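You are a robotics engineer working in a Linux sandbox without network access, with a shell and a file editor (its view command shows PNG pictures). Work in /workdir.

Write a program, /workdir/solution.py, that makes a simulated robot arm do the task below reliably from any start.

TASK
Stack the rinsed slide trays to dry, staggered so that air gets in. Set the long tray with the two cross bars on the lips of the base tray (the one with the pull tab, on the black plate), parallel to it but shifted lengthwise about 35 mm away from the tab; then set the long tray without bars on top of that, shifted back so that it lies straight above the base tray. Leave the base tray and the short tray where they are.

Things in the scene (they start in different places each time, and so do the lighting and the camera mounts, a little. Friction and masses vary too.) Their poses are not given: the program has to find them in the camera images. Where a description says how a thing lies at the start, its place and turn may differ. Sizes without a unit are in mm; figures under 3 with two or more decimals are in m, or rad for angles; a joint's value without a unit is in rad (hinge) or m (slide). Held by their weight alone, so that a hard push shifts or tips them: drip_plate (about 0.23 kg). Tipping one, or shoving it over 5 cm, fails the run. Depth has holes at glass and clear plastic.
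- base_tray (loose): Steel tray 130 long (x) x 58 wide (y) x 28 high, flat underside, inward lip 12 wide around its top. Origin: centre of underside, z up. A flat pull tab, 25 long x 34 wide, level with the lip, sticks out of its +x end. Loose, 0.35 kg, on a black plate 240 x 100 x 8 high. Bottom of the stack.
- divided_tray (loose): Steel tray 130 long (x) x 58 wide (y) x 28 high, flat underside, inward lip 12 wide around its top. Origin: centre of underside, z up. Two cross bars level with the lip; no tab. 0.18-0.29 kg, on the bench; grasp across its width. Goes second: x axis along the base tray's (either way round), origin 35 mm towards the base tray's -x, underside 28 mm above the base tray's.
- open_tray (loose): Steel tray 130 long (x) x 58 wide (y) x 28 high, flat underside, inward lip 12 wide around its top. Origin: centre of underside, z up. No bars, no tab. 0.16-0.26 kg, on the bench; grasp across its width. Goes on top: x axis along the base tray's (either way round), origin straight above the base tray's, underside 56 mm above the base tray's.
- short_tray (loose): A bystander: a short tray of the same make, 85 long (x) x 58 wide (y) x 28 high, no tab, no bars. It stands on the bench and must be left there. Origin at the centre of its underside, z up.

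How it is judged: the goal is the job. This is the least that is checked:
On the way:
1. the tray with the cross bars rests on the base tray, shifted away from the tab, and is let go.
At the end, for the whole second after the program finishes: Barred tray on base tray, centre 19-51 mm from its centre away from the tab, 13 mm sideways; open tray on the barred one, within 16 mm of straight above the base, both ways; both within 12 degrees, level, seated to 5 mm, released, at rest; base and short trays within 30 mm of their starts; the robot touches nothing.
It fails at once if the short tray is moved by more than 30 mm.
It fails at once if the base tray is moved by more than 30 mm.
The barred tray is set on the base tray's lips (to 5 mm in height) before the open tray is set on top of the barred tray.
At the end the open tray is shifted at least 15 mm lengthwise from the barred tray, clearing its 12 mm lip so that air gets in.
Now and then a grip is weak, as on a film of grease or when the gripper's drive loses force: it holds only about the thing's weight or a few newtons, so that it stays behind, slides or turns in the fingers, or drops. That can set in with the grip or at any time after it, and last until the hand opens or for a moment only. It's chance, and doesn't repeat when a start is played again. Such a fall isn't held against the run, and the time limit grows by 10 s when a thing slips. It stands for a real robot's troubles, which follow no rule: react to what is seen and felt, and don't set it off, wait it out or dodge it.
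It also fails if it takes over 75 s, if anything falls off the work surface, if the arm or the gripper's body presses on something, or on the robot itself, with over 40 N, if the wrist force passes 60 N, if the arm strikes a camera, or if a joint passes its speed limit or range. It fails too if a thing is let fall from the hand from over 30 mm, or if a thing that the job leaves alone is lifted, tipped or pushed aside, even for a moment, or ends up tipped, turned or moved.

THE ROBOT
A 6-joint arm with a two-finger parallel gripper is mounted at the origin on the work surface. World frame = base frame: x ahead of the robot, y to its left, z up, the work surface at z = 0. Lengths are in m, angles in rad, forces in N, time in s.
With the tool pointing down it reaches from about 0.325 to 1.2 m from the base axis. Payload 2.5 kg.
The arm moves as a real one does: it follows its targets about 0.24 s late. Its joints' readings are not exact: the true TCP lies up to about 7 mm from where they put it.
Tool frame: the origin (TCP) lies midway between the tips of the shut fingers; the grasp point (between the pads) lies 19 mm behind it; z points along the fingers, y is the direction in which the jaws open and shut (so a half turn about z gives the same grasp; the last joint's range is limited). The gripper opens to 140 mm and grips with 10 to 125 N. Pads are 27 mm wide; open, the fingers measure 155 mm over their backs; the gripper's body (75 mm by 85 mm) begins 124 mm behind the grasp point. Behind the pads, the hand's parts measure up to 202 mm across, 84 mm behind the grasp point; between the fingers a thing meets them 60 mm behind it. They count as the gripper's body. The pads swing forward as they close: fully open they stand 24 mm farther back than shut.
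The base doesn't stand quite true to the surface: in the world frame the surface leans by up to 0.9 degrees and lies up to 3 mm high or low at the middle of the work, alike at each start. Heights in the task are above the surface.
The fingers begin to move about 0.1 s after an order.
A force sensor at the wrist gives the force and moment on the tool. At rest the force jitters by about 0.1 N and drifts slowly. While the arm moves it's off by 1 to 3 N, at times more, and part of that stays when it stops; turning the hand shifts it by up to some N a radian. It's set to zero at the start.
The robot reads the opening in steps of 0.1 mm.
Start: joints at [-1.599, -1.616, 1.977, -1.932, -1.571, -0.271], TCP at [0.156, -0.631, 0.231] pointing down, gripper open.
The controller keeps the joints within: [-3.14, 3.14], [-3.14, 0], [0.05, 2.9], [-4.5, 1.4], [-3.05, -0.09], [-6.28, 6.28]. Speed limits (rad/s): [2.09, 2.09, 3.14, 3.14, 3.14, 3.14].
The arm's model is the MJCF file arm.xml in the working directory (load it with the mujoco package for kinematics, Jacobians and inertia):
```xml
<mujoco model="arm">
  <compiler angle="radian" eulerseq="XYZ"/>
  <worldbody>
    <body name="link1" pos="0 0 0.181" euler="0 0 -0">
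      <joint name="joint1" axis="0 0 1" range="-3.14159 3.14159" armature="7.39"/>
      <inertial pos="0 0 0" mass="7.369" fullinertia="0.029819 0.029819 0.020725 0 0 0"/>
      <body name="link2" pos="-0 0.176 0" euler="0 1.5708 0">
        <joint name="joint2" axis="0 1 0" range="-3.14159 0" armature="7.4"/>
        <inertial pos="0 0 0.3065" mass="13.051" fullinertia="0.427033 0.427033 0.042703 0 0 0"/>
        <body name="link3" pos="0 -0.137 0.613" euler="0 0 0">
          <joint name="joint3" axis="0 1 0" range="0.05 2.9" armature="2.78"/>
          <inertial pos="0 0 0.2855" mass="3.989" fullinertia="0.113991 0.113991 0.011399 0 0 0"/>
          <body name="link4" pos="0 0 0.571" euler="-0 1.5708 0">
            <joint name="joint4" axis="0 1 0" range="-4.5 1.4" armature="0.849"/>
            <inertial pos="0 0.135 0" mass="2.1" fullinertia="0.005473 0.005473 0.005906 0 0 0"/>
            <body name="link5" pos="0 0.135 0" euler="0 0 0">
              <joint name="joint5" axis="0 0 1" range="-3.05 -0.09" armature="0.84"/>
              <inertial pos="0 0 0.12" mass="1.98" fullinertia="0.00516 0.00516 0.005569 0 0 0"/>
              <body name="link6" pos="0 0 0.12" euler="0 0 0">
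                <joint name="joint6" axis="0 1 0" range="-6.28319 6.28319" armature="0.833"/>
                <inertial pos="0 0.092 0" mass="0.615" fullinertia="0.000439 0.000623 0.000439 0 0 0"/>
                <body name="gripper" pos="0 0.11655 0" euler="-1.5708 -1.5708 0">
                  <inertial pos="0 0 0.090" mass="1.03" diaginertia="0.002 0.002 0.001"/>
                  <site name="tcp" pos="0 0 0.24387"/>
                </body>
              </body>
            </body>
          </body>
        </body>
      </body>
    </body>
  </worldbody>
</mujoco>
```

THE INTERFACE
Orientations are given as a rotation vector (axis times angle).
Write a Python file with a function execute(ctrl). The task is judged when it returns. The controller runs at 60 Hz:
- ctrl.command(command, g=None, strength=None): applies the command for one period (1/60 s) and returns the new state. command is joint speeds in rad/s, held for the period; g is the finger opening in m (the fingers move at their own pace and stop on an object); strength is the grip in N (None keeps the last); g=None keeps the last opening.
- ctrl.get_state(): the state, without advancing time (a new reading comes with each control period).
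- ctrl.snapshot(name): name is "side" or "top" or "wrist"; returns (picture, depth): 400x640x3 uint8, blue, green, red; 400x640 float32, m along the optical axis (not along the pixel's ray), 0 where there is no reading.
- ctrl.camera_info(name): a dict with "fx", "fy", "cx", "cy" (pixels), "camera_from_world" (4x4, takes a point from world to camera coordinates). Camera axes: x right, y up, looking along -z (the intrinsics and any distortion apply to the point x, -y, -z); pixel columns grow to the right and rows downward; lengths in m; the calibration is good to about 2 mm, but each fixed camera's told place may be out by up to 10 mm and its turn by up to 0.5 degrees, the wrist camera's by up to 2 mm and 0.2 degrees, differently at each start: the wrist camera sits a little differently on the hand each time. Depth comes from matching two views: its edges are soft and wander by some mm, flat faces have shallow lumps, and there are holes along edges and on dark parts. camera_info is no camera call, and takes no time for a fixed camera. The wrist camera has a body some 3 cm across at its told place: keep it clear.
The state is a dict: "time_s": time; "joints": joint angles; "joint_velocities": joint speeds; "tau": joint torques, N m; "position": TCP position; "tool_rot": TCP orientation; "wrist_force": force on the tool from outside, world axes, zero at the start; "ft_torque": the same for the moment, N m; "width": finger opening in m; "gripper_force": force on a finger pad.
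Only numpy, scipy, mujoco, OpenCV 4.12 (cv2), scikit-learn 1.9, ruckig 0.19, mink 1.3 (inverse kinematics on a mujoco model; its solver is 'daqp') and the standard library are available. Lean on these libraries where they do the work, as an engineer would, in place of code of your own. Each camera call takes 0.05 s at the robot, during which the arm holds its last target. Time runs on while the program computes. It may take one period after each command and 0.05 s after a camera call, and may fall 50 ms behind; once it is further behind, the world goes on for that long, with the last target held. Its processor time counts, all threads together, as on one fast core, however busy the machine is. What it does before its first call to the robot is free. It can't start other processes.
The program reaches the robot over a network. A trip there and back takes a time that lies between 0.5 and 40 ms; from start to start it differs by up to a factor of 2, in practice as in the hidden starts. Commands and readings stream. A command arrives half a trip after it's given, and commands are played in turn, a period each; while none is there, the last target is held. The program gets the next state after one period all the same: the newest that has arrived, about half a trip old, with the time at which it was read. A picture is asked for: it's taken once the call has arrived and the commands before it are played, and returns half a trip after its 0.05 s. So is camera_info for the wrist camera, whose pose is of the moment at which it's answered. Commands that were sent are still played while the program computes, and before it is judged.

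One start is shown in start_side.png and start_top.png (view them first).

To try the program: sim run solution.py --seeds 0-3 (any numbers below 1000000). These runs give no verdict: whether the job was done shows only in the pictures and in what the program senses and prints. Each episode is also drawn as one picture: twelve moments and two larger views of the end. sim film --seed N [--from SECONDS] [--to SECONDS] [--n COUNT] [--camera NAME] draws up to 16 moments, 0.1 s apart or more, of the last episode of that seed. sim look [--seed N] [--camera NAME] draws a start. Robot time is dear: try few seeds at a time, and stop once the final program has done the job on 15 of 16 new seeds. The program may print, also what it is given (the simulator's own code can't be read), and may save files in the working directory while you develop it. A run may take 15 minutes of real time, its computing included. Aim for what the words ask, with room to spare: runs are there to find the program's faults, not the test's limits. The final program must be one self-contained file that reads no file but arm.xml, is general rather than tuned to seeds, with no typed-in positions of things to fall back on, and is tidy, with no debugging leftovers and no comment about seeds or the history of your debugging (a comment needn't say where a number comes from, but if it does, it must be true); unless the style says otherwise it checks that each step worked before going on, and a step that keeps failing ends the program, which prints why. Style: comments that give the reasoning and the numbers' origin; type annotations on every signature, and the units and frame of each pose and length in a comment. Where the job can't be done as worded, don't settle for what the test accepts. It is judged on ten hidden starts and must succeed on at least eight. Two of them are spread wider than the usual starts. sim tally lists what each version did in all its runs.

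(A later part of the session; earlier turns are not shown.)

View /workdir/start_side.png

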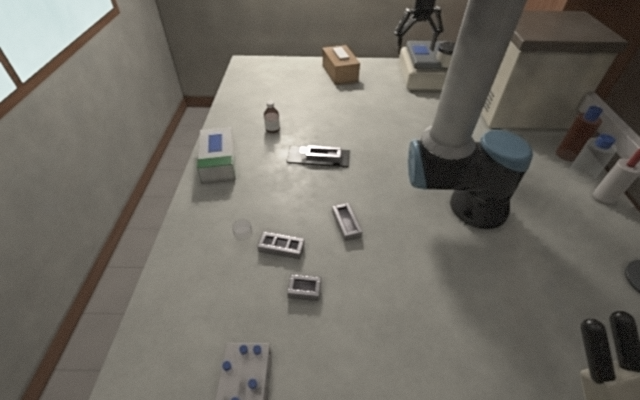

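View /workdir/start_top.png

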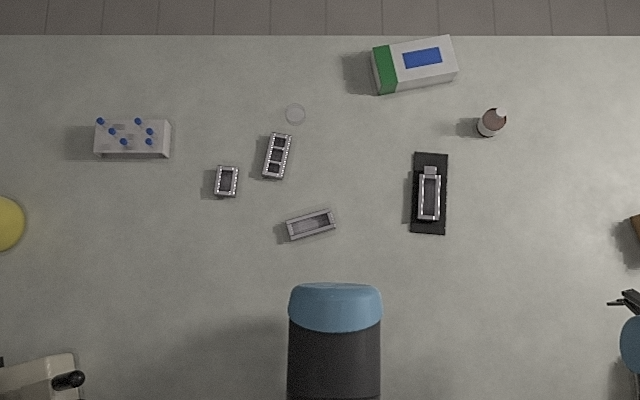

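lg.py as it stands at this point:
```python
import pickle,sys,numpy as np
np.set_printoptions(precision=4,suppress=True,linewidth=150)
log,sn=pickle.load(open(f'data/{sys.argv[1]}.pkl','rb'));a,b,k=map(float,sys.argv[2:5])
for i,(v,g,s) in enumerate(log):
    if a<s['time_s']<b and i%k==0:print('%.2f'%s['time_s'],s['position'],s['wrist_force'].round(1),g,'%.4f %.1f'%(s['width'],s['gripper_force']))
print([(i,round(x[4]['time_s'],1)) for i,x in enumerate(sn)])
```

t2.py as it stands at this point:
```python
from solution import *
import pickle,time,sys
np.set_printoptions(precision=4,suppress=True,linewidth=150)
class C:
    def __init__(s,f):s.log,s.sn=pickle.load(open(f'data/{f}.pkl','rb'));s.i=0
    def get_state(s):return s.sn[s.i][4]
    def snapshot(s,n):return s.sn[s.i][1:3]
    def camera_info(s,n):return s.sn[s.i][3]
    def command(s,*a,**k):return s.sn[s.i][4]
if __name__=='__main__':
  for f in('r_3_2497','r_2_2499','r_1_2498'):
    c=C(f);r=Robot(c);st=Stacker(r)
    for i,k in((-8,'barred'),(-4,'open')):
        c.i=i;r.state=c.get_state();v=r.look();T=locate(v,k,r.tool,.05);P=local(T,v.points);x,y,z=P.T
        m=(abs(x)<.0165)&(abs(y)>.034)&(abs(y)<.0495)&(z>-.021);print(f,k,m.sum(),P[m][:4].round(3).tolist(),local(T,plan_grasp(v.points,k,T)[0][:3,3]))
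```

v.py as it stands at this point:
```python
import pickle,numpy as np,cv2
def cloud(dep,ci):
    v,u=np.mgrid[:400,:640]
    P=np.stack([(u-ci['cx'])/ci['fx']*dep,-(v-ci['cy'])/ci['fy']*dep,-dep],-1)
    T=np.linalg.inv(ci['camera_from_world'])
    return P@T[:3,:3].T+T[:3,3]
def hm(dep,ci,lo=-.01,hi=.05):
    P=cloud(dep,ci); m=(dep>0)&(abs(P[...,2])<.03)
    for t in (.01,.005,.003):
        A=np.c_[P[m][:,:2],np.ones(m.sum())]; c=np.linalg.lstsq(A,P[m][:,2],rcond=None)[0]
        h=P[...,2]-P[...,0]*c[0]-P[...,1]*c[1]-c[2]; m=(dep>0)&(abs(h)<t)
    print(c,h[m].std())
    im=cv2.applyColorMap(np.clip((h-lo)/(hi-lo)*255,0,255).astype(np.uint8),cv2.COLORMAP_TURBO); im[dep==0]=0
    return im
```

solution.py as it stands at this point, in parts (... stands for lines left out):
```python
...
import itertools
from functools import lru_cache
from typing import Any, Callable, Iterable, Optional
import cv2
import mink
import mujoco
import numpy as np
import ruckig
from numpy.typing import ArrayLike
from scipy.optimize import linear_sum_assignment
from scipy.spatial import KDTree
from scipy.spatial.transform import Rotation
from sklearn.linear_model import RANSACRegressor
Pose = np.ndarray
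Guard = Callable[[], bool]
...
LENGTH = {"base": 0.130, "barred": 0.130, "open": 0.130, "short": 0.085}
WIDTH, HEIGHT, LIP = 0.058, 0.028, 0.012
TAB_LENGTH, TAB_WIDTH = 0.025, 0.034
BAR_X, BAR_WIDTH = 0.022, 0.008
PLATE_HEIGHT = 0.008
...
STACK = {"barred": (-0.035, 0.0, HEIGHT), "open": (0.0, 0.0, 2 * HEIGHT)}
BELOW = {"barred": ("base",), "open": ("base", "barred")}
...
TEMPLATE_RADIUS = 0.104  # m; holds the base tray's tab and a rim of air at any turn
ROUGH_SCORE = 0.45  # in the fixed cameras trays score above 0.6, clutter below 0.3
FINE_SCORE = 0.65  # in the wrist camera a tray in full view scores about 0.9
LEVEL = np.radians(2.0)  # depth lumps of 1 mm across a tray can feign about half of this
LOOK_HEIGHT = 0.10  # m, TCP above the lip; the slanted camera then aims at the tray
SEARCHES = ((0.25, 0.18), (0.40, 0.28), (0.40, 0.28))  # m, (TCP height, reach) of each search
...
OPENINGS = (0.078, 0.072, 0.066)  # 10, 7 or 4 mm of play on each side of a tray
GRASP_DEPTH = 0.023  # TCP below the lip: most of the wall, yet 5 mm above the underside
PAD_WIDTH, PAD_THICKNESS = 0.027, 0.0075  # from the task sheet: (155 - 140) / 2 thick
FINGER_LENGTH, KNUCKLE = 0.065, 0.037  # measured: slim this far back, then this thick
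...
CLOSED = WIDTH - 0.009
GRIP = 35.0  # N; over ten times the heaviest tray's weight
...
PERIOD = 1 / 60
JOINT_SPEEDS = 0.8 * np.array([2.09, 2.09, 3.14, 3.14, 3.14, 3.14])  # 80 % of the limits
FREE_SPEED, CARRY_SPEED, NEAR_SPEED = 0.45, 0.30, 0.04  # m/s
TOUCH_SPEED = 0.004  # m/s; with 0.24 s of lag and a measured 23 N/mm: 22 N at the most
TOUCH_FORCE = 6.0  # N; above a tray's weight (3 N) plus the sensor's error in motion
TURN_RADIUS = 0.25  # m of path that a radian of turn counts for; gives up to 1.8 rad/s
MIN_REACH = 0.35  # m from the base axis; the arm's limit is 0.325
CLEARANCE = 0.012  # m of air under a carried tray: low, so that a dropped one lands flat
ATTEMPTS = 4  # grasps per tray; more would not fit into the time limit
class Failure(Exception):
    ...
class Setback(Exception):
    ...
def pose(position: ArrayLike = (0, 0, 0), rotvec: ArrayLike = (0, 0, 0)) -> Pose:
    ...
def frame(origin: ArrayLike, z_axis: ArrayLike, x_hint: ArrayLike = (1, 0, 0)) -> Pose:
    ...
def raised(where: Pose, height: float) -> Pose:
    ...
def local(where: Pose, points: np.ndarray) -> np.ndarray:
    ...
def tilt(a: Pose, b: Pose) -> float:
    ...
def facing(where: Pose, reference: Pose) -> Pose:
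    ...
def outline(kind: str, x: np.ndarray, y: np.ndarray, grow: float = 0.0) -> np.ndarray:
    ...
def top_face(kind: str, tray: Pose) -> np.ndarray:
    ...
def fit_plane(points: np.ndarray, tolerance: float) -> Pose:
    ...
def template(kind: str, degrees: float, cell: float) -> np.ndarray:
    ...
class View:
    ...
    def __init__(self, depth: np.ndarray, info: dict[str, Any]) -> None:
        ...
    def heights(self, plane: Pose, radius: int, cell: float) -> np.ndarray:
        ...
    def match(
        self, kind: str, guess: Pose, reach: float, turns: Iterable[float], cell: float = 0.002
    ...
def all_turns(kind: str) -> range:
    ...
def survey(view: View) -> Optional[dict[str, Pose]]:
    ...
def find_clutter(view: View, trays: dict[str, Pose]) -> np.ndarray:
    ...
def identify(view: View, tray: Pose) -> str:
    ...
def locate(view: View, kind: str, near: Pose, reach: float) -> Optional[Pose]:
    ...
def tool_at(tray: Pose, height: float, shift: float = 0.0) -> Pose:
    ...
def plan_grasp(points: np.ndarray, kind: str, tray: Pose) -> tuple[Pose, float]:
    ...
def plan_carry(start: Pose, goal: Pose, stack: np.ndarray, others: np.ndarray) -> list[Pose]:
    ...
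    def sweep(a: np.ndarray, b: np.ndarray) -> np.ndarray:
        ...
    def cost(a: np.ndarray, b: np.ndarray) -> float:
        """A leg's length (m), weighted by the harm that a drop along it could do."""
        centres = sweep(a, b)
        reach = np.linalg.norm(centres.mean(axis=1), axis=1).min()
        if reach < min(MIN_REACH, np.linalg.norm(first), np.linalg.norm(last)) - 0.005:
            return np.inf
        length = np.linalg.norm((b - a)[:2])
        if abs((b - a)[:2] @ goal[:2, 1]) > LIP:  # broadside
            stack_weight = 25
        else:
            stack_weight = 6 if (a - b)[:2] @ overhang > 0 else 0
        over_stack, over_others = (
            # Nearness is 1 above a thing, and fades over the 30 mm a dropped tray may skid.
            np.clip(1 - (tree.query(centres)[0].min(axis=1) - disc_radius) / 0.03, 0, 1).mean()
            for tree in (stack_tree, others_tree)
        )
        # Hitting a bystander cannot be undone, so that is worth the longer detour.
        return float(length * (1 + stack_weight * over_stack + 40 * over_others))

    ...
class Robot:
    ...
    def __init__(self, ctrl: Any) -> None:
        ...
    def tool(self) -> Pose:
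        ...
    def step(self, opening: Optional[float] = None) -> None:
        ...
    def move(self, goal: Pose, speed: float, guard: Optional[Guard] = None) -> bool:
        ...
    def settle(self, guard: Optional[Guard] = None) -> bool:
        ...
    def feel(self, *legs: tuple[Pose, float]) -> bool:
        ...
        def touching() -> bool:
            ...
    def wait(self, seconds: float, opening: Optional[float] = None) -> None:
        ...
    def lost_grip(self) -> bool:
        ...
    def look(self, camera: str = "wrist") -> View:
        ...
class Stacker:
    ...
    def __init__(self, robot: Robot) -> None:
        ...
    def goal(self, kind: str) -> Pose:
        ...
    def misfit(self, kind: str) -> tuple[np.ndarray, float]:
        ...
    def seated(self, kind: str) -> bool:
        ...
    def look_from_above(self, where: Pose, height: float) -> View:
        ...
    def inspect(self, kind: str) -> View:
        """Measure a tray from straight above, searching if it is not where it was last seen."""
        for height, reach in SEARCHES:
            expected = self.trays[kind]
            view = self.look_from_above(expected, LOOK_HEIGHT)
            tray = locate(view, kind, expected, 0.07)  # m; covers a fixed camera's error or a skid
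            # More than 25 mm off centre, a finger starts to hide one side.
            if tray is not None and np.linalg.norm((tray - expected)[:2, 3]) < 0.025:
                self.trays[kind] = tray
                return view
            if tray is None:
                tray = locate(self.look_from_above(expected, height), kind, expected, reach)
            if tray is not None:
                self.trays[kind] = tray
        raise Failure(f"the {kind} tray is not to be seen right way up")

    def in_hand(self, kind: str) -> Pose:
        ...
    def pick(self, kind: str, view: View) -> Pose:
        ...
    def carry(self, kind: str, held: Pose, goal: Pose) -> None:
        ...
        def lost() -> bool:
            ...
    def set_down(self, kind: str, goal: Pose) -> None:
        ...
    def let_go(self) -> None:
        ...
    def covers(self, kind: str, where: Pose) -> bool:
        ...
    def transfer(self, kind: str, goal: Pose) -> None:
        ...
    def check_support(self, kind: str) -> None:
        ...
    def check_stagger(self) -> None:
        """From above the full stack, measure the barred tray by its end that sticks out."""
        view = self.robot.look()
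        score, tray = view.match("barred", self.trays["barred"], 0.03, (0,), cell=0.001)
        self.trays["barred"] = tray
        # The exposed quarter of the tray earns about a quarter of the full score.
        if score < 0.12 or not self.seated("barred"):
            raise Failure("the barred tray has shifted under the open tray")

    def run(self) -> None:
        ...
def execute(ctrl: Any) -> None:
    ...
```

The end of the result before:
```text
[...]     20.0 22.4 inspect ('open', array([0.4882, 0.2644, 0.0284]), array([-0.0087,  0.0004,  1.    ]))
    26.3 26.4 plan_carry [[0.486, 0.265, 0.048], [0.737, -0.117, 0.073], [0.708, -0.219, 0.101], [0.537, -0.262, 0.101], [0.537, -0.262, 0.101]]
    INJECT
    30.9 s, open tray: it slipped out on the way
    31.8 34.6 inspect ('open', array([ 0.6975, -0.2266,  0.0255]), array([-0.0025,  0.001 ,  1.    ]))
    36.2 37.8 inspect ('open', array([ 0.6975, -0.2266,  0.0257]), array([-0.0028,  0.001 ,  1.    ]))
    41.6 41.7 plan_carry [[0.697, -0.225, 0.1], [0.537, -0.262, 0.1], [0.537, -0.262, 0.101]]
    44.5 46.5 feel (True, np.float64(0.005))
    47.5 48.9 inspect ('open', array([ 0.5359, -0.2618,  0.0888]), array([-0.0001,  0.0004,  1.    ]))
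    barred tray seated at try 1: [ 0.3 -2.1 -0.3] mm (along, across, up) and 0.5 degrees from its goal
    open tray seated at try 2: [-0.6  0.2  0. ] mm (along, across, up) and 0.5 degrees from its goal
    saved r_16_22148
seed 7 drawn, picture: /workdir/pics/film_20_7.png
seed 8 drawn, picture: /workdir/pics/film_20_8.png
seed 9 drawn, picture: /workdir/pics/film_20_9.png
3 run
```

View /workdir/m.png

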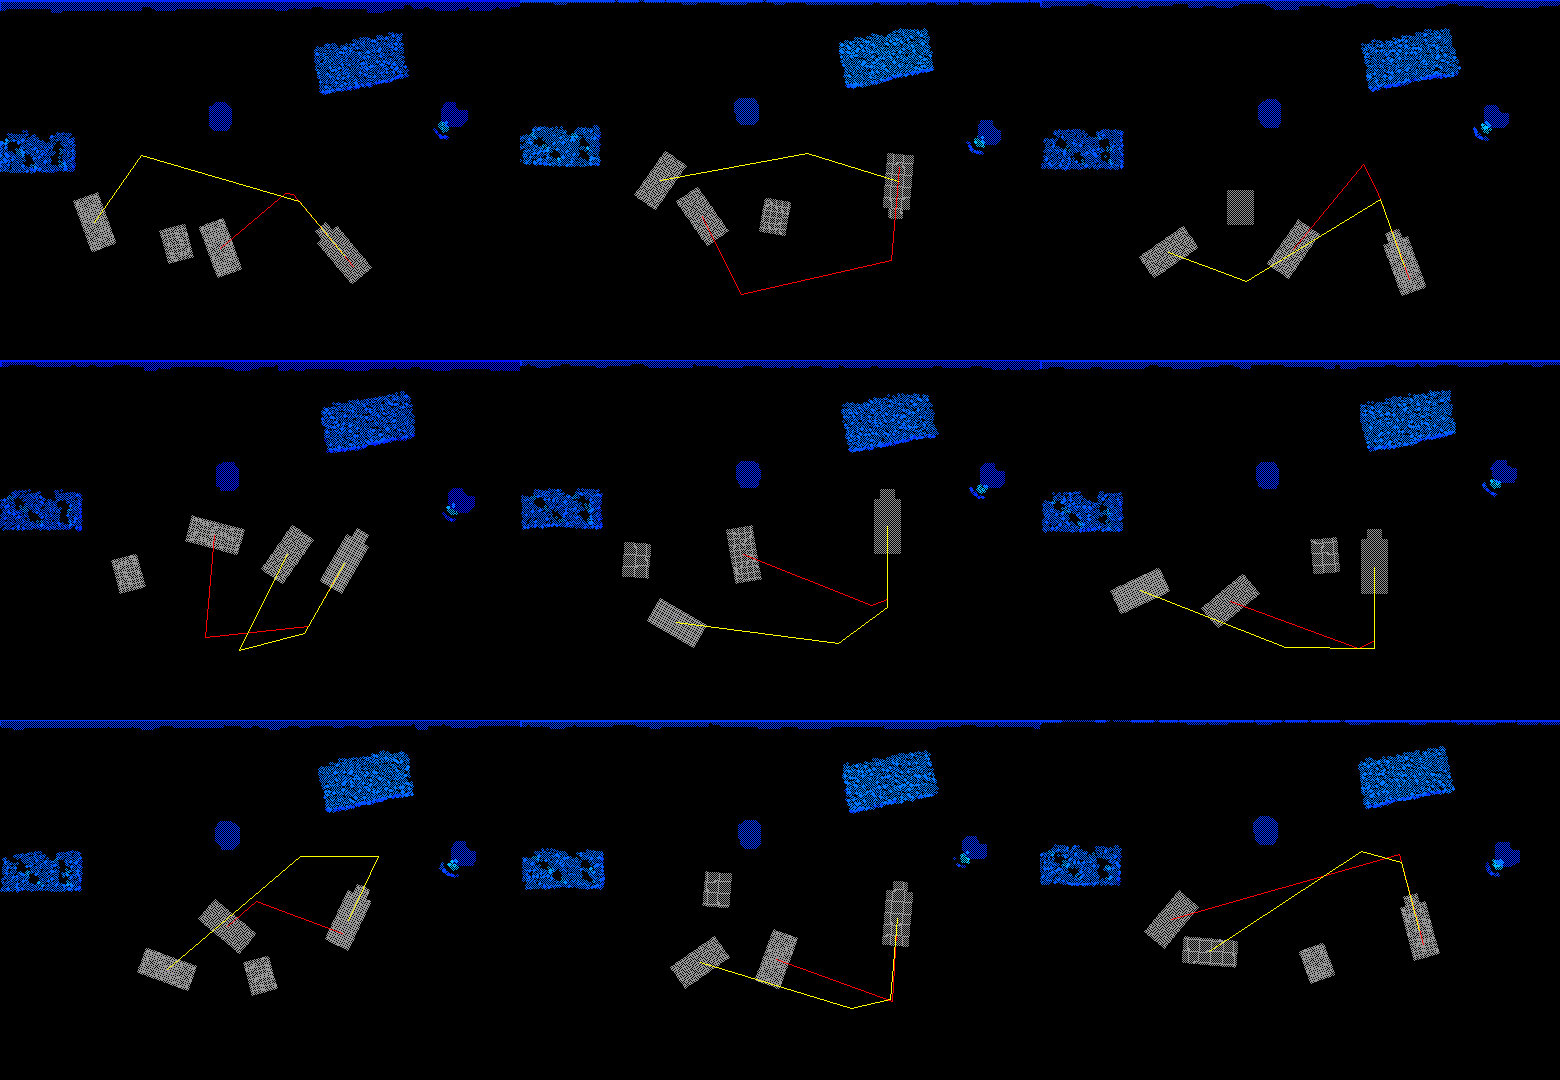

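```bash
cd /workdir; python lg.py r_18_22143 39.5 41.3 8;python lg.py r_17_22145 39.4 41.2 8; python - <<'E'
import sys;sys.path.insert(0,'/workdir')
from t2 import *
from v import hm
c=C('r_17_22145');r=Robot(c);c.i=1;r.state=c.get_state();B=locate(r.look(),'base',r.tool,.07);G=B@pose(STACK['barred'])
c.i=-1;r.state=c.get_state();v=r.look()
for d in range(-8,9,2):
    sc,T=v.match('barred',G,.03,(d,),.001);print(d,round(sc,3),local(G,T[:3,3]))
s=c.sn[-1];cv2.imwrite('m.png',cv2.resize(np.hstack([s[1][:,200:440],hm(s[2],s[3],-.01,.11)[:,200:440]]),None,fx=2,fy=2))
E
```

View /workdir/m.png

```text
39.62 [ 0.5258 -0.1589  0.0394] [-1.1  0.4 -0. ] 0.049 0.0780 0.0
39.76 [ 0.5262 -0.1591  0.0397] [-1.  -0.2  5.1] 0.049 0.0564 36.7
39.89 [ 0.5262 -0.1591  0.0396] [-0.5 -0.2  3.2] 0.049 0.0564 36.5
40.02 [ 0.5259 -0.1589  0.0394] [-0.7  0.2  0.8] 0.049 0.0577 7.4
40.16 [ 0.5259 -0.1589  0.0394] [-0.8  0.5 -0.4] 0.049 0.0577 6.8
40.29 [ 0.5257 -0.1588  0.0411] [-1.6  0.3 -0.9] 0.049 0.0577 6.5
40.42 [ 0.5258 -0.1589  0.0464] [-1.7 -0.9 -0.4] 0.049 0.0577 5.8
40.56 [ 0.5259 -0.1589  0.0497] [-0.9  0.3 -0.7] 0.049 0.0577 5.3
40.69 [ 0.5258 -0.1589  0.0508] [-1.   0.2 -0.9] 0.049 0.0576 6.8
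40.99 [ 0.5258 -0.1589  0.0512] [-0.8  0.2 -0.8] 0.049 0.0576 6.8
41.12 [ 0.5258 -0.1589  0.0513] [-1.   0.4 -0.4] 0.078 0.0576 6.9
41.26 [ 0.5259 -0.1589  0.0513] [-0.8  0.4 -0.2] 0.078 0.0780 0.0
[(0, 0.1), (1, 3.4), (2, 5.4), (3, 9.2), (4, 12.3), (5, 16.9), (6, 19.3), (7, 23.1), (8, 30.2), (9, 32.3), (10, 34.1), (11, 35.9), (12, 36.9), (13, 40.8), (14, 43.1), (15, 44.3), (16, 45.8), (17, 49.7), (18, 51.2), (19, 55.7), (20, 57.5), (21, 61.3), (22, 64.5), (23, 69.0), (24, 69.3)]
39.47 [ 0.5225 -0.245   0.039 ] [ 3.2  0.1 -0.3] 0.049 0.0780 0.0
39.60 [ 0.5226 -0.245   0.0388] [ 4.5 10.3  2.8] 0.049 0.0598 2.1
39.73 [ 0.5228 -0.2453  0.0391] [ 2.8 -0.3  4.4] 0.049 0.0564 36.8
39.87 [ 0.5228 -0.2452  0.039 ] [ 3.  -0.1 -0.3] 0.049 0.0573 15.5
40.00 [ 0.5226 -0.245   0.0388] [ 3.2 -0.4  0.3] 0.049 0.0578 4.0
40.13 [ 0.5225 -0.2449  0.0394] [ 3.1 -0.5 -0.8] 0.049 0.0578 3.9
40.27 [ 0.5225 -0.2449  0.0439] [ 3.1 -0.6 -0.1] 0.049 0.0578 3.5
40.40 [ 0.5226 -0.245   0.0482] [ 3.1  0.4 -0.7] 0.049 0.0578 3.2
40.53 [ 0.5226 -0.245   0.0499] [ 3.4 -0.3 -0.3] 0.049 0.0578 3.9
40.84 [ 0.5225 -0.245   0.0507] [ 3.2 -0.3 -0.4] 0.049 0.0578 4.0
40.98 [ 0.5225 -0.245   0.0507] [ 3.1 -0.2 -0.6] 0.078 0.0578 4.0
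41.11 [ 0.5226 -0.245   0.0508] [ 3.  -0.1 -0.2] 0.078 0.0778 0.0
[(0, 0.1), (1, 3.2), (2, 5.2), (3, 9.1), (4, 12.4), (5, 17.0), (6, 19.5), (7, 23.4), (8, 30.1), (9, 32.2), (10, 34.0), (11, 35.6), (12, 36.7), (13, 40.7), (14, 43.0), (15, 44.2), (16, 45.8), (17, 49.7), (18, 51.3), (19, 55.8), (20, 57.4), (21, 61.4), (22, 63.9), (23, 68.4), (24, 68.7)]
-8 0.196 [-0.002 -0.009 -0.   ]
-6 0.211 [-0.002 -0.007 -0.   ]
-4 0.215 [-0.001 -0.006  0.   ]
-2 0.209 [-0.001 -0.005 -0.   ]
0 0.215 [-0.001 -0.002 -0.   ]
2 0.2 [-0.001 -0.     0.   ]
4 0.206 [-0.001  0.002  0.   ]
6 0.209 [-0.001  0.003  0.   ]
8 0.196 [-0.002  0.004  0.   ]
[ 0.0009 -0.0041 -0.003 ] 0.000845066302177591
```

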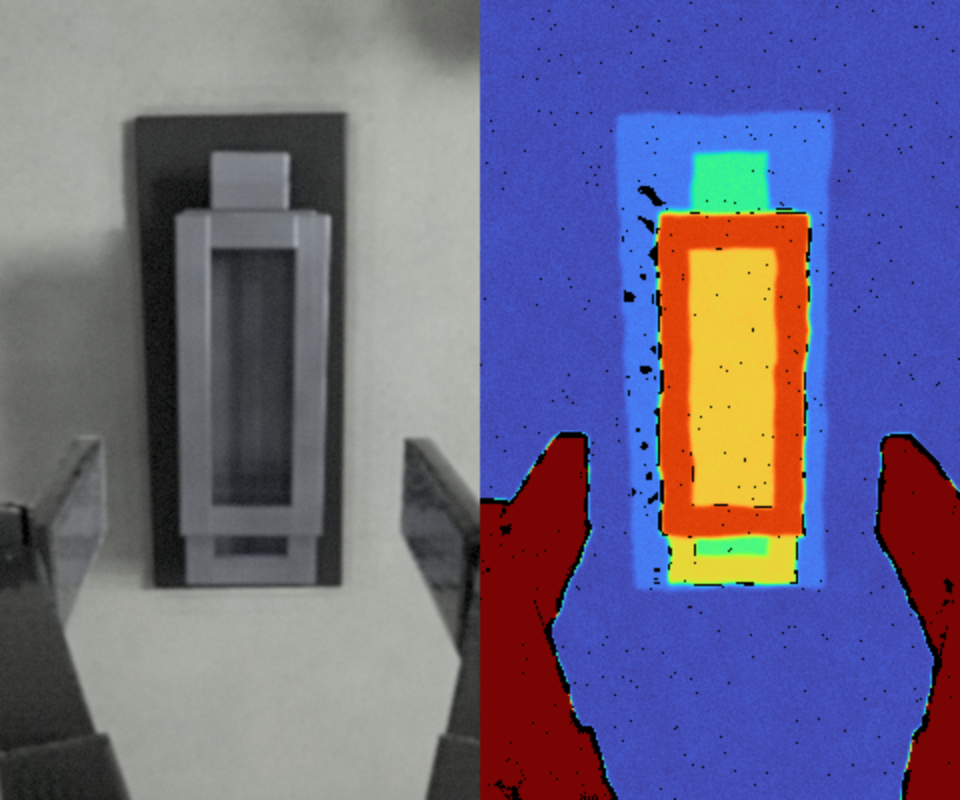

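```bash
cd /workdir; python - <<'E'
s=open('solution.py').read()
def rep(a,b):
    global s
    assert s.count(a)==1,a
    s=s.replace(a,b)
rep('''        view = self.robot.look()
        score, tray''','''        view = self.robot.look()
        # The open tray's floor is nearly level with the lips sought, so blank that tray out.
        x, y, _ = np.moveaxis(local(self.trays["open"], view.image), -1, 0)
        view.image[outline("open", x, y)] = np.nan
        score, tray''')
rep("> LIP:  # broadside","> length / 10:  # broadside")
rep('''        # The exposed quarter of the tray earns about a quarter of the full score.
        if score < 0.12 or''','''        # Only a fifth to a quarter of the tray shows, and earns that share of the score.
        if score < 0.1 or''')
rep('''            tray = locate(view, kind, expected, 0.07)  # m; covers a fixed camera's error or a skid''','''            tray = locate(view, kind, expected, 0.07)  # m; a fixed camera's error, or a skid''')
open('solution.py','w').write(s)
E
python - <<'E'
import sys,glob;sys.path.insert(0,'/workdir')
from t2 import *
for f in sorted(glob.glob('data/r_*')):
    c=C(f[5:-4]);r=Robot(c)
    if len(c.sn)<10:continue
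    c.i=1;r.state=c.get_state();B=locate(r.look(),'base',r.tool,.07);G=B@pose(STACK['barred'])
    c.i=-1;r.state=c.get_state();v=r.look();O=locate(v,'open',B,.05)
    if O is None:continue
    x,y,_=np.moveaxis(local(O,v.image),-1,0);v.image[outline('open',x,y)]=np.nan
    sc,T=v.match('barred',G,.03,(0,),.001);print(f,round(sc,2),local(G,T[:3,3]))
E
awk 'length>100{print FILENAME": "FNR}' solution.py; sed -n '285,700p' solution.py
```

```text
data/r_11_12462.pkl 0.35 [-0.003 -0.003  0.   ]
data/r_12_12460.pkl 0.34 [-0.     0.003 -0.   ]
data/r_16_22148.pkl 0.34 [-0.    -0.001  0.   ]
data/r_17_22145.pkl 0.27 [-0.001 -0.002 -0.   ]
data/r_18_22143.pkl 0.27 [-0.001 -0.002  0.   ]
data/r_1_2498.pkl 0.33 [ 0.    -0.001 -0.   ]
data/r_2_2499.pkl 0.33 [0.001 0.001 0.   ]
data/r_3_2497.pkl 0.34 [-0.    -0.001  0.   ]
data/r_4_5689.pkl 0.26 [-0.    -0.001 -0.   ]
data/r_5_5688.pkl 0.26 [-0.    -0.002 -0.   ]
data/r_6_5687.pkl 0.26 [-0.    -0.002  0.   ]
data/r_7_5690.pkl 0.26 [ 0.    -0.002  0.   ]
data/r_8_7430.pkl 0.26 [-0.    -0.002 -0.   ]
data/r_9_7433.pkl 0.33 [ 0.001 -0.001  0.   ]
solution.py: 191
    for _ in range(6):  # a full stack shows about this many
        if len(points) < 200:  # half of the lips as seen from the highest search
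            break
        plane = fit_plane(points, 0.002)
        points = points[abs(local(plane, points)[:, 2]) > 0.003]
        if tilt(plane, view.bench) > np.radians(55):  # a wall, or too steep to grasp
            continue
        rise = -local(plane, near[:3, 3])[2] / plane[2, 2]
        guess = frame(raised(near, rise)[:3, 3], plane[:3, 2], near[:3, 0])
        _, tray = view.match(kind, guess, reach, all_turns(kind))
        score, tray = view.match(kind, tray, 0.004, np.arange(-4, 4.1, 0.5), cell=0.001)
        if score < FINE_SCORE or identify(view, tray) != kind:
            continue
        # The plane may have taken in a neighbour: fit it again to this tray's lips alone.
        x, y, z = local(tray, view.points).T
        plane = fit_plane(view.points[outline(kind, x, y, -0.002) & (abs(z) < 0.005)], 0.002)
        centre = tray[:3, 3] - local(plane, tray[:3, 3])[2] * plane[:3, 2]
        up = view.bench if tilt(plane, view.bench) < LEVEL else plane
        return frame(centre, up[:3, 2], tray[:3, 0])
    return None


# ---------------------------------------------------------------------------- planning


def tool_at(tray: Pose, height: float, shift: float = 0.0) -> Pose:
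    """Tool pose with the jaws across a tray, the TCP at (shift, 0, height) m in its lip frame."""
    return tray @ pose((shift, 0, height), (np.pi, 0, 0))


def plan_grasp(points: np.ndarray, kind: str, tray: Pose) -> tuple[Pose, float]:
    """Tool pose and opening (m) that keep the hand off the surrounding points (m, world).

    The middle is tried first, since there the weight has no lever to turn the tray.
    """
    x, y, _ = local(tray, points).T
    points = points[outline(kind, x, y, 0.06) & ~outline(kind, x, y, 0.005)]
    margin = 0.003  # m; the wrist camera's place is good to 2 mm
    shifts = (0.0, 0.012, -0.012, 0.024, -0.024, 0.036, -0.036)
    for depth, shift, opening in itertools.product((GRASP_DEPTH, HEIGHT / 2), shifts, OPENINGS):
        tool = tool_at(tray, -depth, shift)
        x, y, z = local(tool, points).T
        outside = opening / 2 + np.where(z > -FINGER_LENGTH, PAD_THICKNESS, KNUCKLE)
        # Around a tray the fingertips stand at least 3 mm behind the TCP.
        hit = (abs(x) < PAD_WIDTH / 2 + margin) & (abs(y) < outside + margin) & (z < -0.002)
        if hit.sum() < 8:  # fewer are stray readings
            return tool, opening
    raise Failure(f"no room for the fingers beside the {kind} tray")


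def plan_carry(start: Pose, goal: Pose, stack: np.ndarray, others: np.ndarray) -> list[Pose]:
    """Poses that take a lifted tray to just above `goal`, past obstacle points (m, world).

    A grip may fail anywhere, so the route keeps low and, where it can, over bare bench.
    It meets the stack end-on, best where the top layer does not stick out: a tray dropped
    there would lean with its sides free for the fingers. Dropped on the overhang it could
    tip that layer off, and dropped broadside it would roll over.
    """
    stack_tree, others_tree = KDTree(stack[:, :2]), KDTree(others[:, :2])
    # The tray is covered by five discs along its axis, with 20 mm or more to spare.
    discs, disc_radius = np.linspace(-0.04, 0.04, 5), WIDTH / 2 + 0.028
    first, last = start[:2, 3], goal[:2, 3]
    top_layer = stack[stack[:, 2] > stack[:, 2].max() - HEIGHT / 2]
    overhang = top_layer[:, :2].mean(axis=0) - last
    heading = np.unwrap([np.arctan2(p[1, 0], p[0, 0]) for p in (start, goal)])

    def sweep(a: np.ndarray, b: np.ndarray) -> np.ndarray:
        """Disc centres (steps x discs x 2; m, world) between two (x, y, heading) corners."""
        x, y, angle = np.linspace(a, b, 30).T[:, :, None]
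        return np.dstack([x + discs * np.cos(angle), y + discs * np.sin(angle)])

    def cost(a: np.ndarray, b: np.ndarray) -> float:
        """A leg's length (m), weighted by the harm that a drop along it could do."""
        centres = sweep(a, b)
        reach = np.linalg.norm(centres.mean(axis=1), axis=1).min()
        if reach < min(MIN_REACH, np.linalg.norm(first), np.linalg.norm(last)) - 0.005:
            return np.inf
        length = np.linalg.norm((b - a)[:2])
        if abs((b - a)[:2] @ goal[:2, 1]) > length / 10:  # broadside
            stack_weight = 25
        else:
            stack_weight = 6 if (a - b)[:2] @ overhang > 0 else 0
        over_stack, over_others = (
            # Nearness is 1 above a thing, and fades over the 30 mm a dropped tray may skid.
            np.clip(1 - (tree.query(centres)[0].min(axis=1) - disc_radius) / 0.03, 0, 1).mean()
            for tree in (stack_tree, others_tree)
        )
        # Hitting a bystander cannot be undone, so that is worth the longer detour.
        return float(length * (1 + stack_weight * over_stack + 40 * over_others))

    routes = []
    # 0.19 m from the stack's middle a tray is 30 mm clear of the tab and the overhang.
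    middle = local(goal, stack.mean(axis=0))[0]
    for run_in in (0.0, middle - 0.19, middle + 0.19):
        entry = last + run_in * goal[:2, 0]
        for detour in itertools.product((0.0, -0.07, 0.07, -0.14, 0.14), repeat=2):
            via = (first + entry) / 2 + detour
            turned = np.linspace(*heading, 3)[[0, 1, 2, 2]]
            corners = np.column_stack([[first, via, entry, last], turned])
            routes.append(corners[[True, any(detour), run_in != 0, True]])
    # Each corner is a stop, which takes as long as about 0.1 m of travel.
    route = min(routes, key=lambda r: sum(cost(a, b) + 0.1 for a, b in itertools.pairwise(r)))

    obstacles = np.vstack([stack, others])
    # Over half a metre the leaning bench may rise by 8 mm.
    lip_z = np.full(len(route), start[2, 3] + 0.008)
    for i, (a, b) in enumerate(itertools.pairwise(route)):
        centres = sweep(a, b)
        # Both must clear what they pass: the tray's underside, and the hand's knuckles,
        # which are higher but wider. Each is (disc centres, radius, depth below the lip).
        for part, radius, depth in (
            (centres.reshape(-1, 2), disc_radius, HEIGHT),
            (centres.mean(axis=1), disc_radius + KNUCKLE, GRASP_DEPTH - FINGER_LENGTH),
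        ):
            under = KDTree(part).query(obstacles[:, :2])[0] < radius
            needed = obstacles[under, 2].max(initial=-np.inf) + CLEARANCE + depth
            lip_z[i : i + 2] = np.maximum(lip_z[i : i + 2], needed)
    return [
        frame((x, y, z), goal[:3, 2], (np.cos(angle), np.sin(angle), 0))
        for (x, y, angle), z in zip(route, lip_z)
    ] + [raised(goal, CLEARANCE)]


# ------------------------------------------------------------------------------ motion


class Robot:
    """Straight tool moves, the gripper and the cameras, on top of the speed interface."""

    def __init__(self, ctrl: Any) -> None:
        model = mujoco.MjModel.from_xml_path("arm.xml")
        speeds = {model.joint(i).name: speed for i, speed in enumerate(JOINT_SPEEDS)}
        self.limits = [mink.ConfigurationLimit(model), mink.VelocityLimit(model, speeds)]
        self.task = mink.FrameTask("tcp", "site", position_cost=1.0, orientation_cost=TURN_RADIUS)
        self.ctrl = ctrl
        self.state = ctrl.get_state()
        # The controller sums the speeds into joint targets; this mirrors that sum.
        self.joints = mink.Configuration(model, np.array(self.state["joints"]))
        self.target = self.joints.get_transform_frame_to_world("tcp", "site").as_matrix()

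    @property
    def tool(self) -> Pose:
        """The tool's pose as last read."""
        return pose(self.state["position"], self.state["tool_rot"])

    def step(self, opening: Optional[float] = None) -> None:
        """Steer towards the target pose for one period; optionally order an opening (m)."""
        self.task.set_target(mink.SE3.from_matrix(self.target))
        speeds = mink.solve_ik(self.joints, [self.task], PERIOD, "daqp", 1e-8, limits=self.limits)
        self.joints.integrate_inplace(speeds, PERIOD)
        self.state = self.ctrl.command(speeds, g=opening, strength=GRIP)

    def move(self, goal: Pose, speed: float, guard: Optional[Guard] = None) -> bool:
        """Lead the target straight to `goal` at up to `speed` (m/s); True if `guard` fired."""
        start = self.target
        travel = goal[:3, 3] - start[:3, 3]
        turn = Rotation.from_matrix(start[:3, :3].T @ goal[:3, :3]).as_rotvec()
        length = max(np.linalg.norm(travel), TURN_RADIUS * np.linalg.norm(turn), 1e-6)
        generator = ruckig.Ruckig(1, PERIOD)
        order, now = ruckig.InputParameter(1), ruckig.OutputParameter(1)
        order.current_position, order.target_position = [0.0], [length]
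        # A tenth of gravity adds little to what the grip has to hold.
        order.max_velocity, order.max_acceleration, order.max_jerk = [speed], [1.0], [12.0]
        working, fired = True, False
        while working:
            working = generator.update(order, now) == ruckig.Result.Working
            now.pass_to_input(order)
            share = now.new_position[0] / length
            self.target = pose(share * travel) @ start @ pose(rotvec=share * turn)
            self.step()
            if not fired and guard and guard():
                fired = True
                order.control_interface = ruckig.ControlInterface.Velocity  # brake to rest
                working &= speed > NEAR_SPEED  # slow moves can stop dead
        return fired

    def settle(self, guard: Optional[Guard] = None) -> bool:
        """Wait, up to 1 s, for the lagging arm to reach its target; True if `guard` fired."""
        for _ in range(round(1.0 / PERIOD)):
            self.step()
            if guard and guard():
                return True
            if abs(self.joints.q - self.state["joints"]).max() < 0.001:  # under 1 mm at the TCP
                break
        return False

    def feel(self, *legs: tuple[Pose, float]) -> bool:
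        """From rest, follow (tool pose, speed) legs until touching something; True if so."""
        at_rest = self.state["wrist_force"][2]

        def touching() -> bool:
            return self.state["wrist_force"][2] - at_rest > TOUCH_FORCE

        for goal, speed in legs:
            if self.move(goal, speed, touching) or self.settle(touching):
                # The target has run ahead of the arm; take it back before the force builds.
                self.target = pose(self.state["position"] - self.target[:3, 3]) @ self.target
                self.wait(0.3)
                return True
        return False

    def wait(self, seconds: float, opening: Optional[float] = None) -> None:
        """Hold the target for a while; optionally order a finger opening (m)."""
        for _ in range(round(seconds / PERIOD)):
            self.step(opening)

    def lost_grip(self) -> bool:
        """Whether the fingers are no longer a tray's width apart (pads give 1.5 mm)."""
        return abs(self.state["width"] - WIDTH) > 0.005

    def look(self, camera: str = "wrist") -> View:
        """A depth view, with the fingers taken out of its points. The arm must be at rest."""
        view = View(self.ctrl.snapshot(camera)[1], self.ctrl.camera_info(camera))
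        image = view.image[::2, ::2]
        x, y, z = np.moveaxis(local(self.tool, image), -1, 0)
        beyond_pad = abs(y) - self.state["width"] / 2
        hand = (abs(x) < PAD_WIDTH) & (beyond_pad < 2 * KNUCKLE) & (z < 0)
        hand &= (beyond_pad > -0.002) | (z < -FINGER_LENGTH)
        # The fingers' soft edges trail points in mid-air, a few pixels wide.
        hand = cv2.dilate(np.uint8(hand), np.ones((5, 5), np.uint8))
        view.points = image[(hand == 0) & np.isfinite(z)]
        return view


# ----------------------------------------------------------------------------- the job


class Stacker:
    """Keeps the latest pose of each tray, and moves trays until the stack is right."""

    def __init__(self, robot: Robot) -> None:
        self.robot = robot
        self.opening = OPENINGS[0]  # m; what the surroundings of the latest grasp allow
        for camera in ("top", "side"):  # the arm may hide a tray from one of them
            view = robot.look(camera)
            trays = survey(view)
            if trays:
                break
        else:
            raise Failure("the fixed cameras do not show all four trays")
        self.trays = trays
        self.homes: dict[str, Pose] = {}  # where each tray stood before its first grasp
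        self.clutter = find_clutter(view, trays)

    def goal(self, kind: str) -> Pose:
        """Where a tray belongs, from the latest pose of the base tray."""
        return self.trays["base"] @ pose(STACK[kind])

    def misfit(self, kind: str) -> tuple[np.ndarray, float]:
        """A tray's offset (m, in its goal's frame) and angle (rad) from its goal."""
        goal = self.goal(kind)
        error = np.linalg.inv(goal) @ facing(self.trays[kind], goal)
        return error[:3, 3], float(Rotation.from_matrix(error[:3, :3]).magnitude())

    def seated(self, kind: str) -> bool:
        """Whether a tray is in place: to half a lip's width, 3.5 mm in height, 4 degrees."""
        offset, angle = self.misfit(kind)
        return bool(np.all(abs(offset) < (LIP / 2, LIP / 2, 0.0035)) and angle < np.radians(4))

    def look_from_above(self, where: Pose, height: float) -> View:
        """A wrist view from `height` (m) above `where`, with the jaws across it."""
        robot = self.robot
        upright = frame(where[:3, 3], (0, 0, 1), where[:3, 0])
        tool = tool_at(facing(upright, robot.target), height)
        robot.step(OPENINGS[0])
        robot.move(tool, FREE_SPEED)
        robot.settle()
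        return robot.look()

    def inspect(self, kind: str) -> View:
        """Measure a tray from straight above, searching if it is not where it was last seen."""
        for height, reach in SEARCHES:
            expected = self.trays[kind]
            view = self.look_from_above(expected, LOOK_HEIGHT)
            tray = locate(view, kind, expected, 0.07)  # m; a fixed camera's error, or a skid
            # More than 25 mm off centre, a finger starts to hide one side.
            if tray is not None and np.linalg.norm((tray - expected)[:2, 3]) < 0.025:
                self.trays[kind] = tray
                return view
            if tray is None:
                tray = locate(self.look_from_above(expected, height), kind, expected, reach)
            if tray is not None:
                self.trays[kind] = tray
        raise Failure(f"the {kind} tray is not to be seen right way up")

    def in_hand(self, kind: str) -> Pose:
        """The held tray's pose in the tool frame (m), as the wrist camera sees it now."""
        robot = self.robot
        robot.settle()
        tray = locate(robot.look(), kind, robot.tool, 0.05)
        robot.step()  # a fresh reading of the fingers, after the time spent computing
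        if tray is None or robot.lost_grip():
            raise Setback("it is no longer in the fingers")
        self.trays[kind] = tray
        return np.linalg.inv(robot.tool) @ facing(tray, robot.tool)

    def pick(self, kind: str, view: View) -> Pose:
        """Grasp the tray just measured in `view`, lift it; returns its pose in the tool frame."""
        robot = self.robot
        tray = facing(self.trays[kind], robot.target)
        grasp, opening = plan_grasp(view.points, kind, tray)
        robot.step(opening)
        self.opening = opening
        robot.move(grasp @ pose((0, 0, -GRASP_DEPTH - 0.008)), CARRY_SPEED)
        robot.settle()
        if robot.feel((grasp, NEAR_SPEED)):
            raise Setback("a finger met something on the way down")
        robot.wait(0.5, CLOSED)  # measured: the grip is at full force within 0.25 s
        if robot.lost_grip():
            raise Setback("the fingers did not close on its width")
        robot.move(raised(grasp, CLEARANCE), CARRY_SPEED)
        held = self.in_hand(kind)
        planned = np.linalg.inv(grasp) @ tray
        # Near and far views agree to about 1.5 mm; well beyond that, the tray has moved.
        slid = held[2, 3] - planned[2, 3]
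        moved = abs(slid) > 0.005 or tilt(held, planned) > 3 * LEVEL
        if moved or robot.state["gripper_force"] < GRIP / 2:
            robot.feel((raised(grasp, slid), TOUCH_SPEED))  # put it back before letting go
            raise Setback("the grip was weak at lift-off")
        return held

    def carry(self, kind: str, held: Pose, goal: Pose) -> None:
        """Bring the tray, at `held` in the tool frame, to just above `goal`."""
        robot = self.robot
        start = robot.target @ held
        faces = {name: top_face(name, tray) for name, tray in self.trays.items() if name != kind}
        stack = np.vstack([faces.pop(name) for name in BELOW[kind]])
        others = np.vstack([self.clutter, *faces.values()])

        def lost() -> bool:
            """Track the tray, so that a search starts where it left the hand."""
            self.trays[kind] = robot.tool @ held
            return robot.lost_grip()

        for waypoint in plan_carry(start, facing(goal, start), stack, others):
            if robot.move(waypoint @ np.linalg.inv(held), CARRY_SPEED, lost):
                robot.settle()
                if robot.state["gripper_force"] > 1.0:  # N; still caught, so lower it first
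                    fall = robot.target[2, 3] - (self.trays["base"][2, 3] - HEIGHT)
                    robot.feel((raised(robot.target, -fall), 2 * TOUCH_SPEED))
                raise Setback("it slipped out on the way")

    def set_down(self, kind: str, goal: Pose) -> None:
        """Lower the tray to `goal`, allowing for however it now lies in the fingers."""
        robot = self.robot
        held = self.in_hand(kind)
        seat = facing(goal, robot.tool) @ np.linalg.inv(held)
        robot.move(raised(seat, CLEARANCE), CARRY_SPEED)
        robot.settle()
        # The camera gives the height to about 1.5 mm; touch finds the rest.
        if not robot.feel((raised(seat, 0.003), NEAR_SPEED), (raised(seat, -0.005), TOUCH_SPEED)):
            raise Setback("no firm contact was felt on setting it down")

    def let_go(self) -> None:
        """Open the fingers and draw them back along their length, clear of the tray."""
        robot = self.robot
        robot.settle()
        robot.wait(0.4, self.opening)
        robot.move(robot.target @ pose((0, 0, -HEIGHT - CLEARANCE)), CARRY_SPEED)

    def covers(self, kind: str, where: Pose) -> bool:
        """Whether part of a tray lies over the long tray's place `where`, above the base's lip."""
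        face = top_face(kind, self.trays[kind])
        x, y, _ = local(where, face[face[:, 2] > self.trays["base"][2, 3] + 0.004]).T
        return bool(outline(kind, x, y, CLEARANCE).any())

    def transfer(self, kind: str, goal: Pose) -> None:
        """One try at putting a tray at `goal`, ending with a look at where it really is."""
        view = self.inspect(kind)
        self.homes.setdefault(kind, self.trays[kind])
        try:
            self.carry(kind, self.pick(kind, view), goal)
            self.set_down(kind, goal)
        except Setback as setback:
            print(f"{self.robot.state['time_s']:.1f} s, {kind} tray: {setback}")
        # From this near (a length, the overhang and a skid) a falling tray can hit the stack.
        near_stack = np.linalg.norm(self.misfit(kind)[0][:2]) < 0.22
        self.let_go()
        self.inspect(kind)
        if near_stack and not self.seated(kind):
            self.check_support(kind)

    def check_support(self, kind: str) -> None:
        """Measure again the tray that `kind` belongs on, as it may have been knocked."""
        support = BELOW[kind][-1]
        expected = self.trays[support]
        # The fallen tray may be leaning on the stack, so look from a little higher.
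        view = self.look_from_above(expected, LOOK_HEIGHT + HEIGHT)
        tray = locate(view, support, expected, LENGTH[support])
        if tray is not None:
            self.trays[support] = tray
        elif not self.covers(kind, expected):  # not hidden, so it is gone: search
            self.inspect(support)

    def check_stagger(self) -> None:
        """From above the full stack, measure the barred tray by its end that sticks out."""
        view = self.robot.look()
        # The open tray's floor is nearly level with the lips sought, so blank that tray out.
        x, y, _ = np.moveaxis(local(self.trays["open"], view.image), -1, 0)
        view.image[outline("open", x, y)] = np.nan
        score, tray = view.match("barred", self.trays["barred"], 0.03, (0,), cell=0.001)
        self.trays["barred"] = tray
        # Only a fifth to a quarter of the tray shows, and earns that share of the score.
        if score < 0.1 or not self.seated("barred"):
            raise Failure("the barred tray has shifted under the open tray")

    def run(self) -> None:
        """Measure the base tray, then seat the others in order."""
        rough = self.trays["base"]
        self.inspect("base")
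        # The fixed camera's error is much the same all over: correct the rest by the base's.
        error = (self.trays["base"] - rough)[:3, 3]
        self.clutter += error
        for kind in LENGTH.keys() - {"base"}:
            self.trays[kind] = pose(error) @ self.trays[kind]
```

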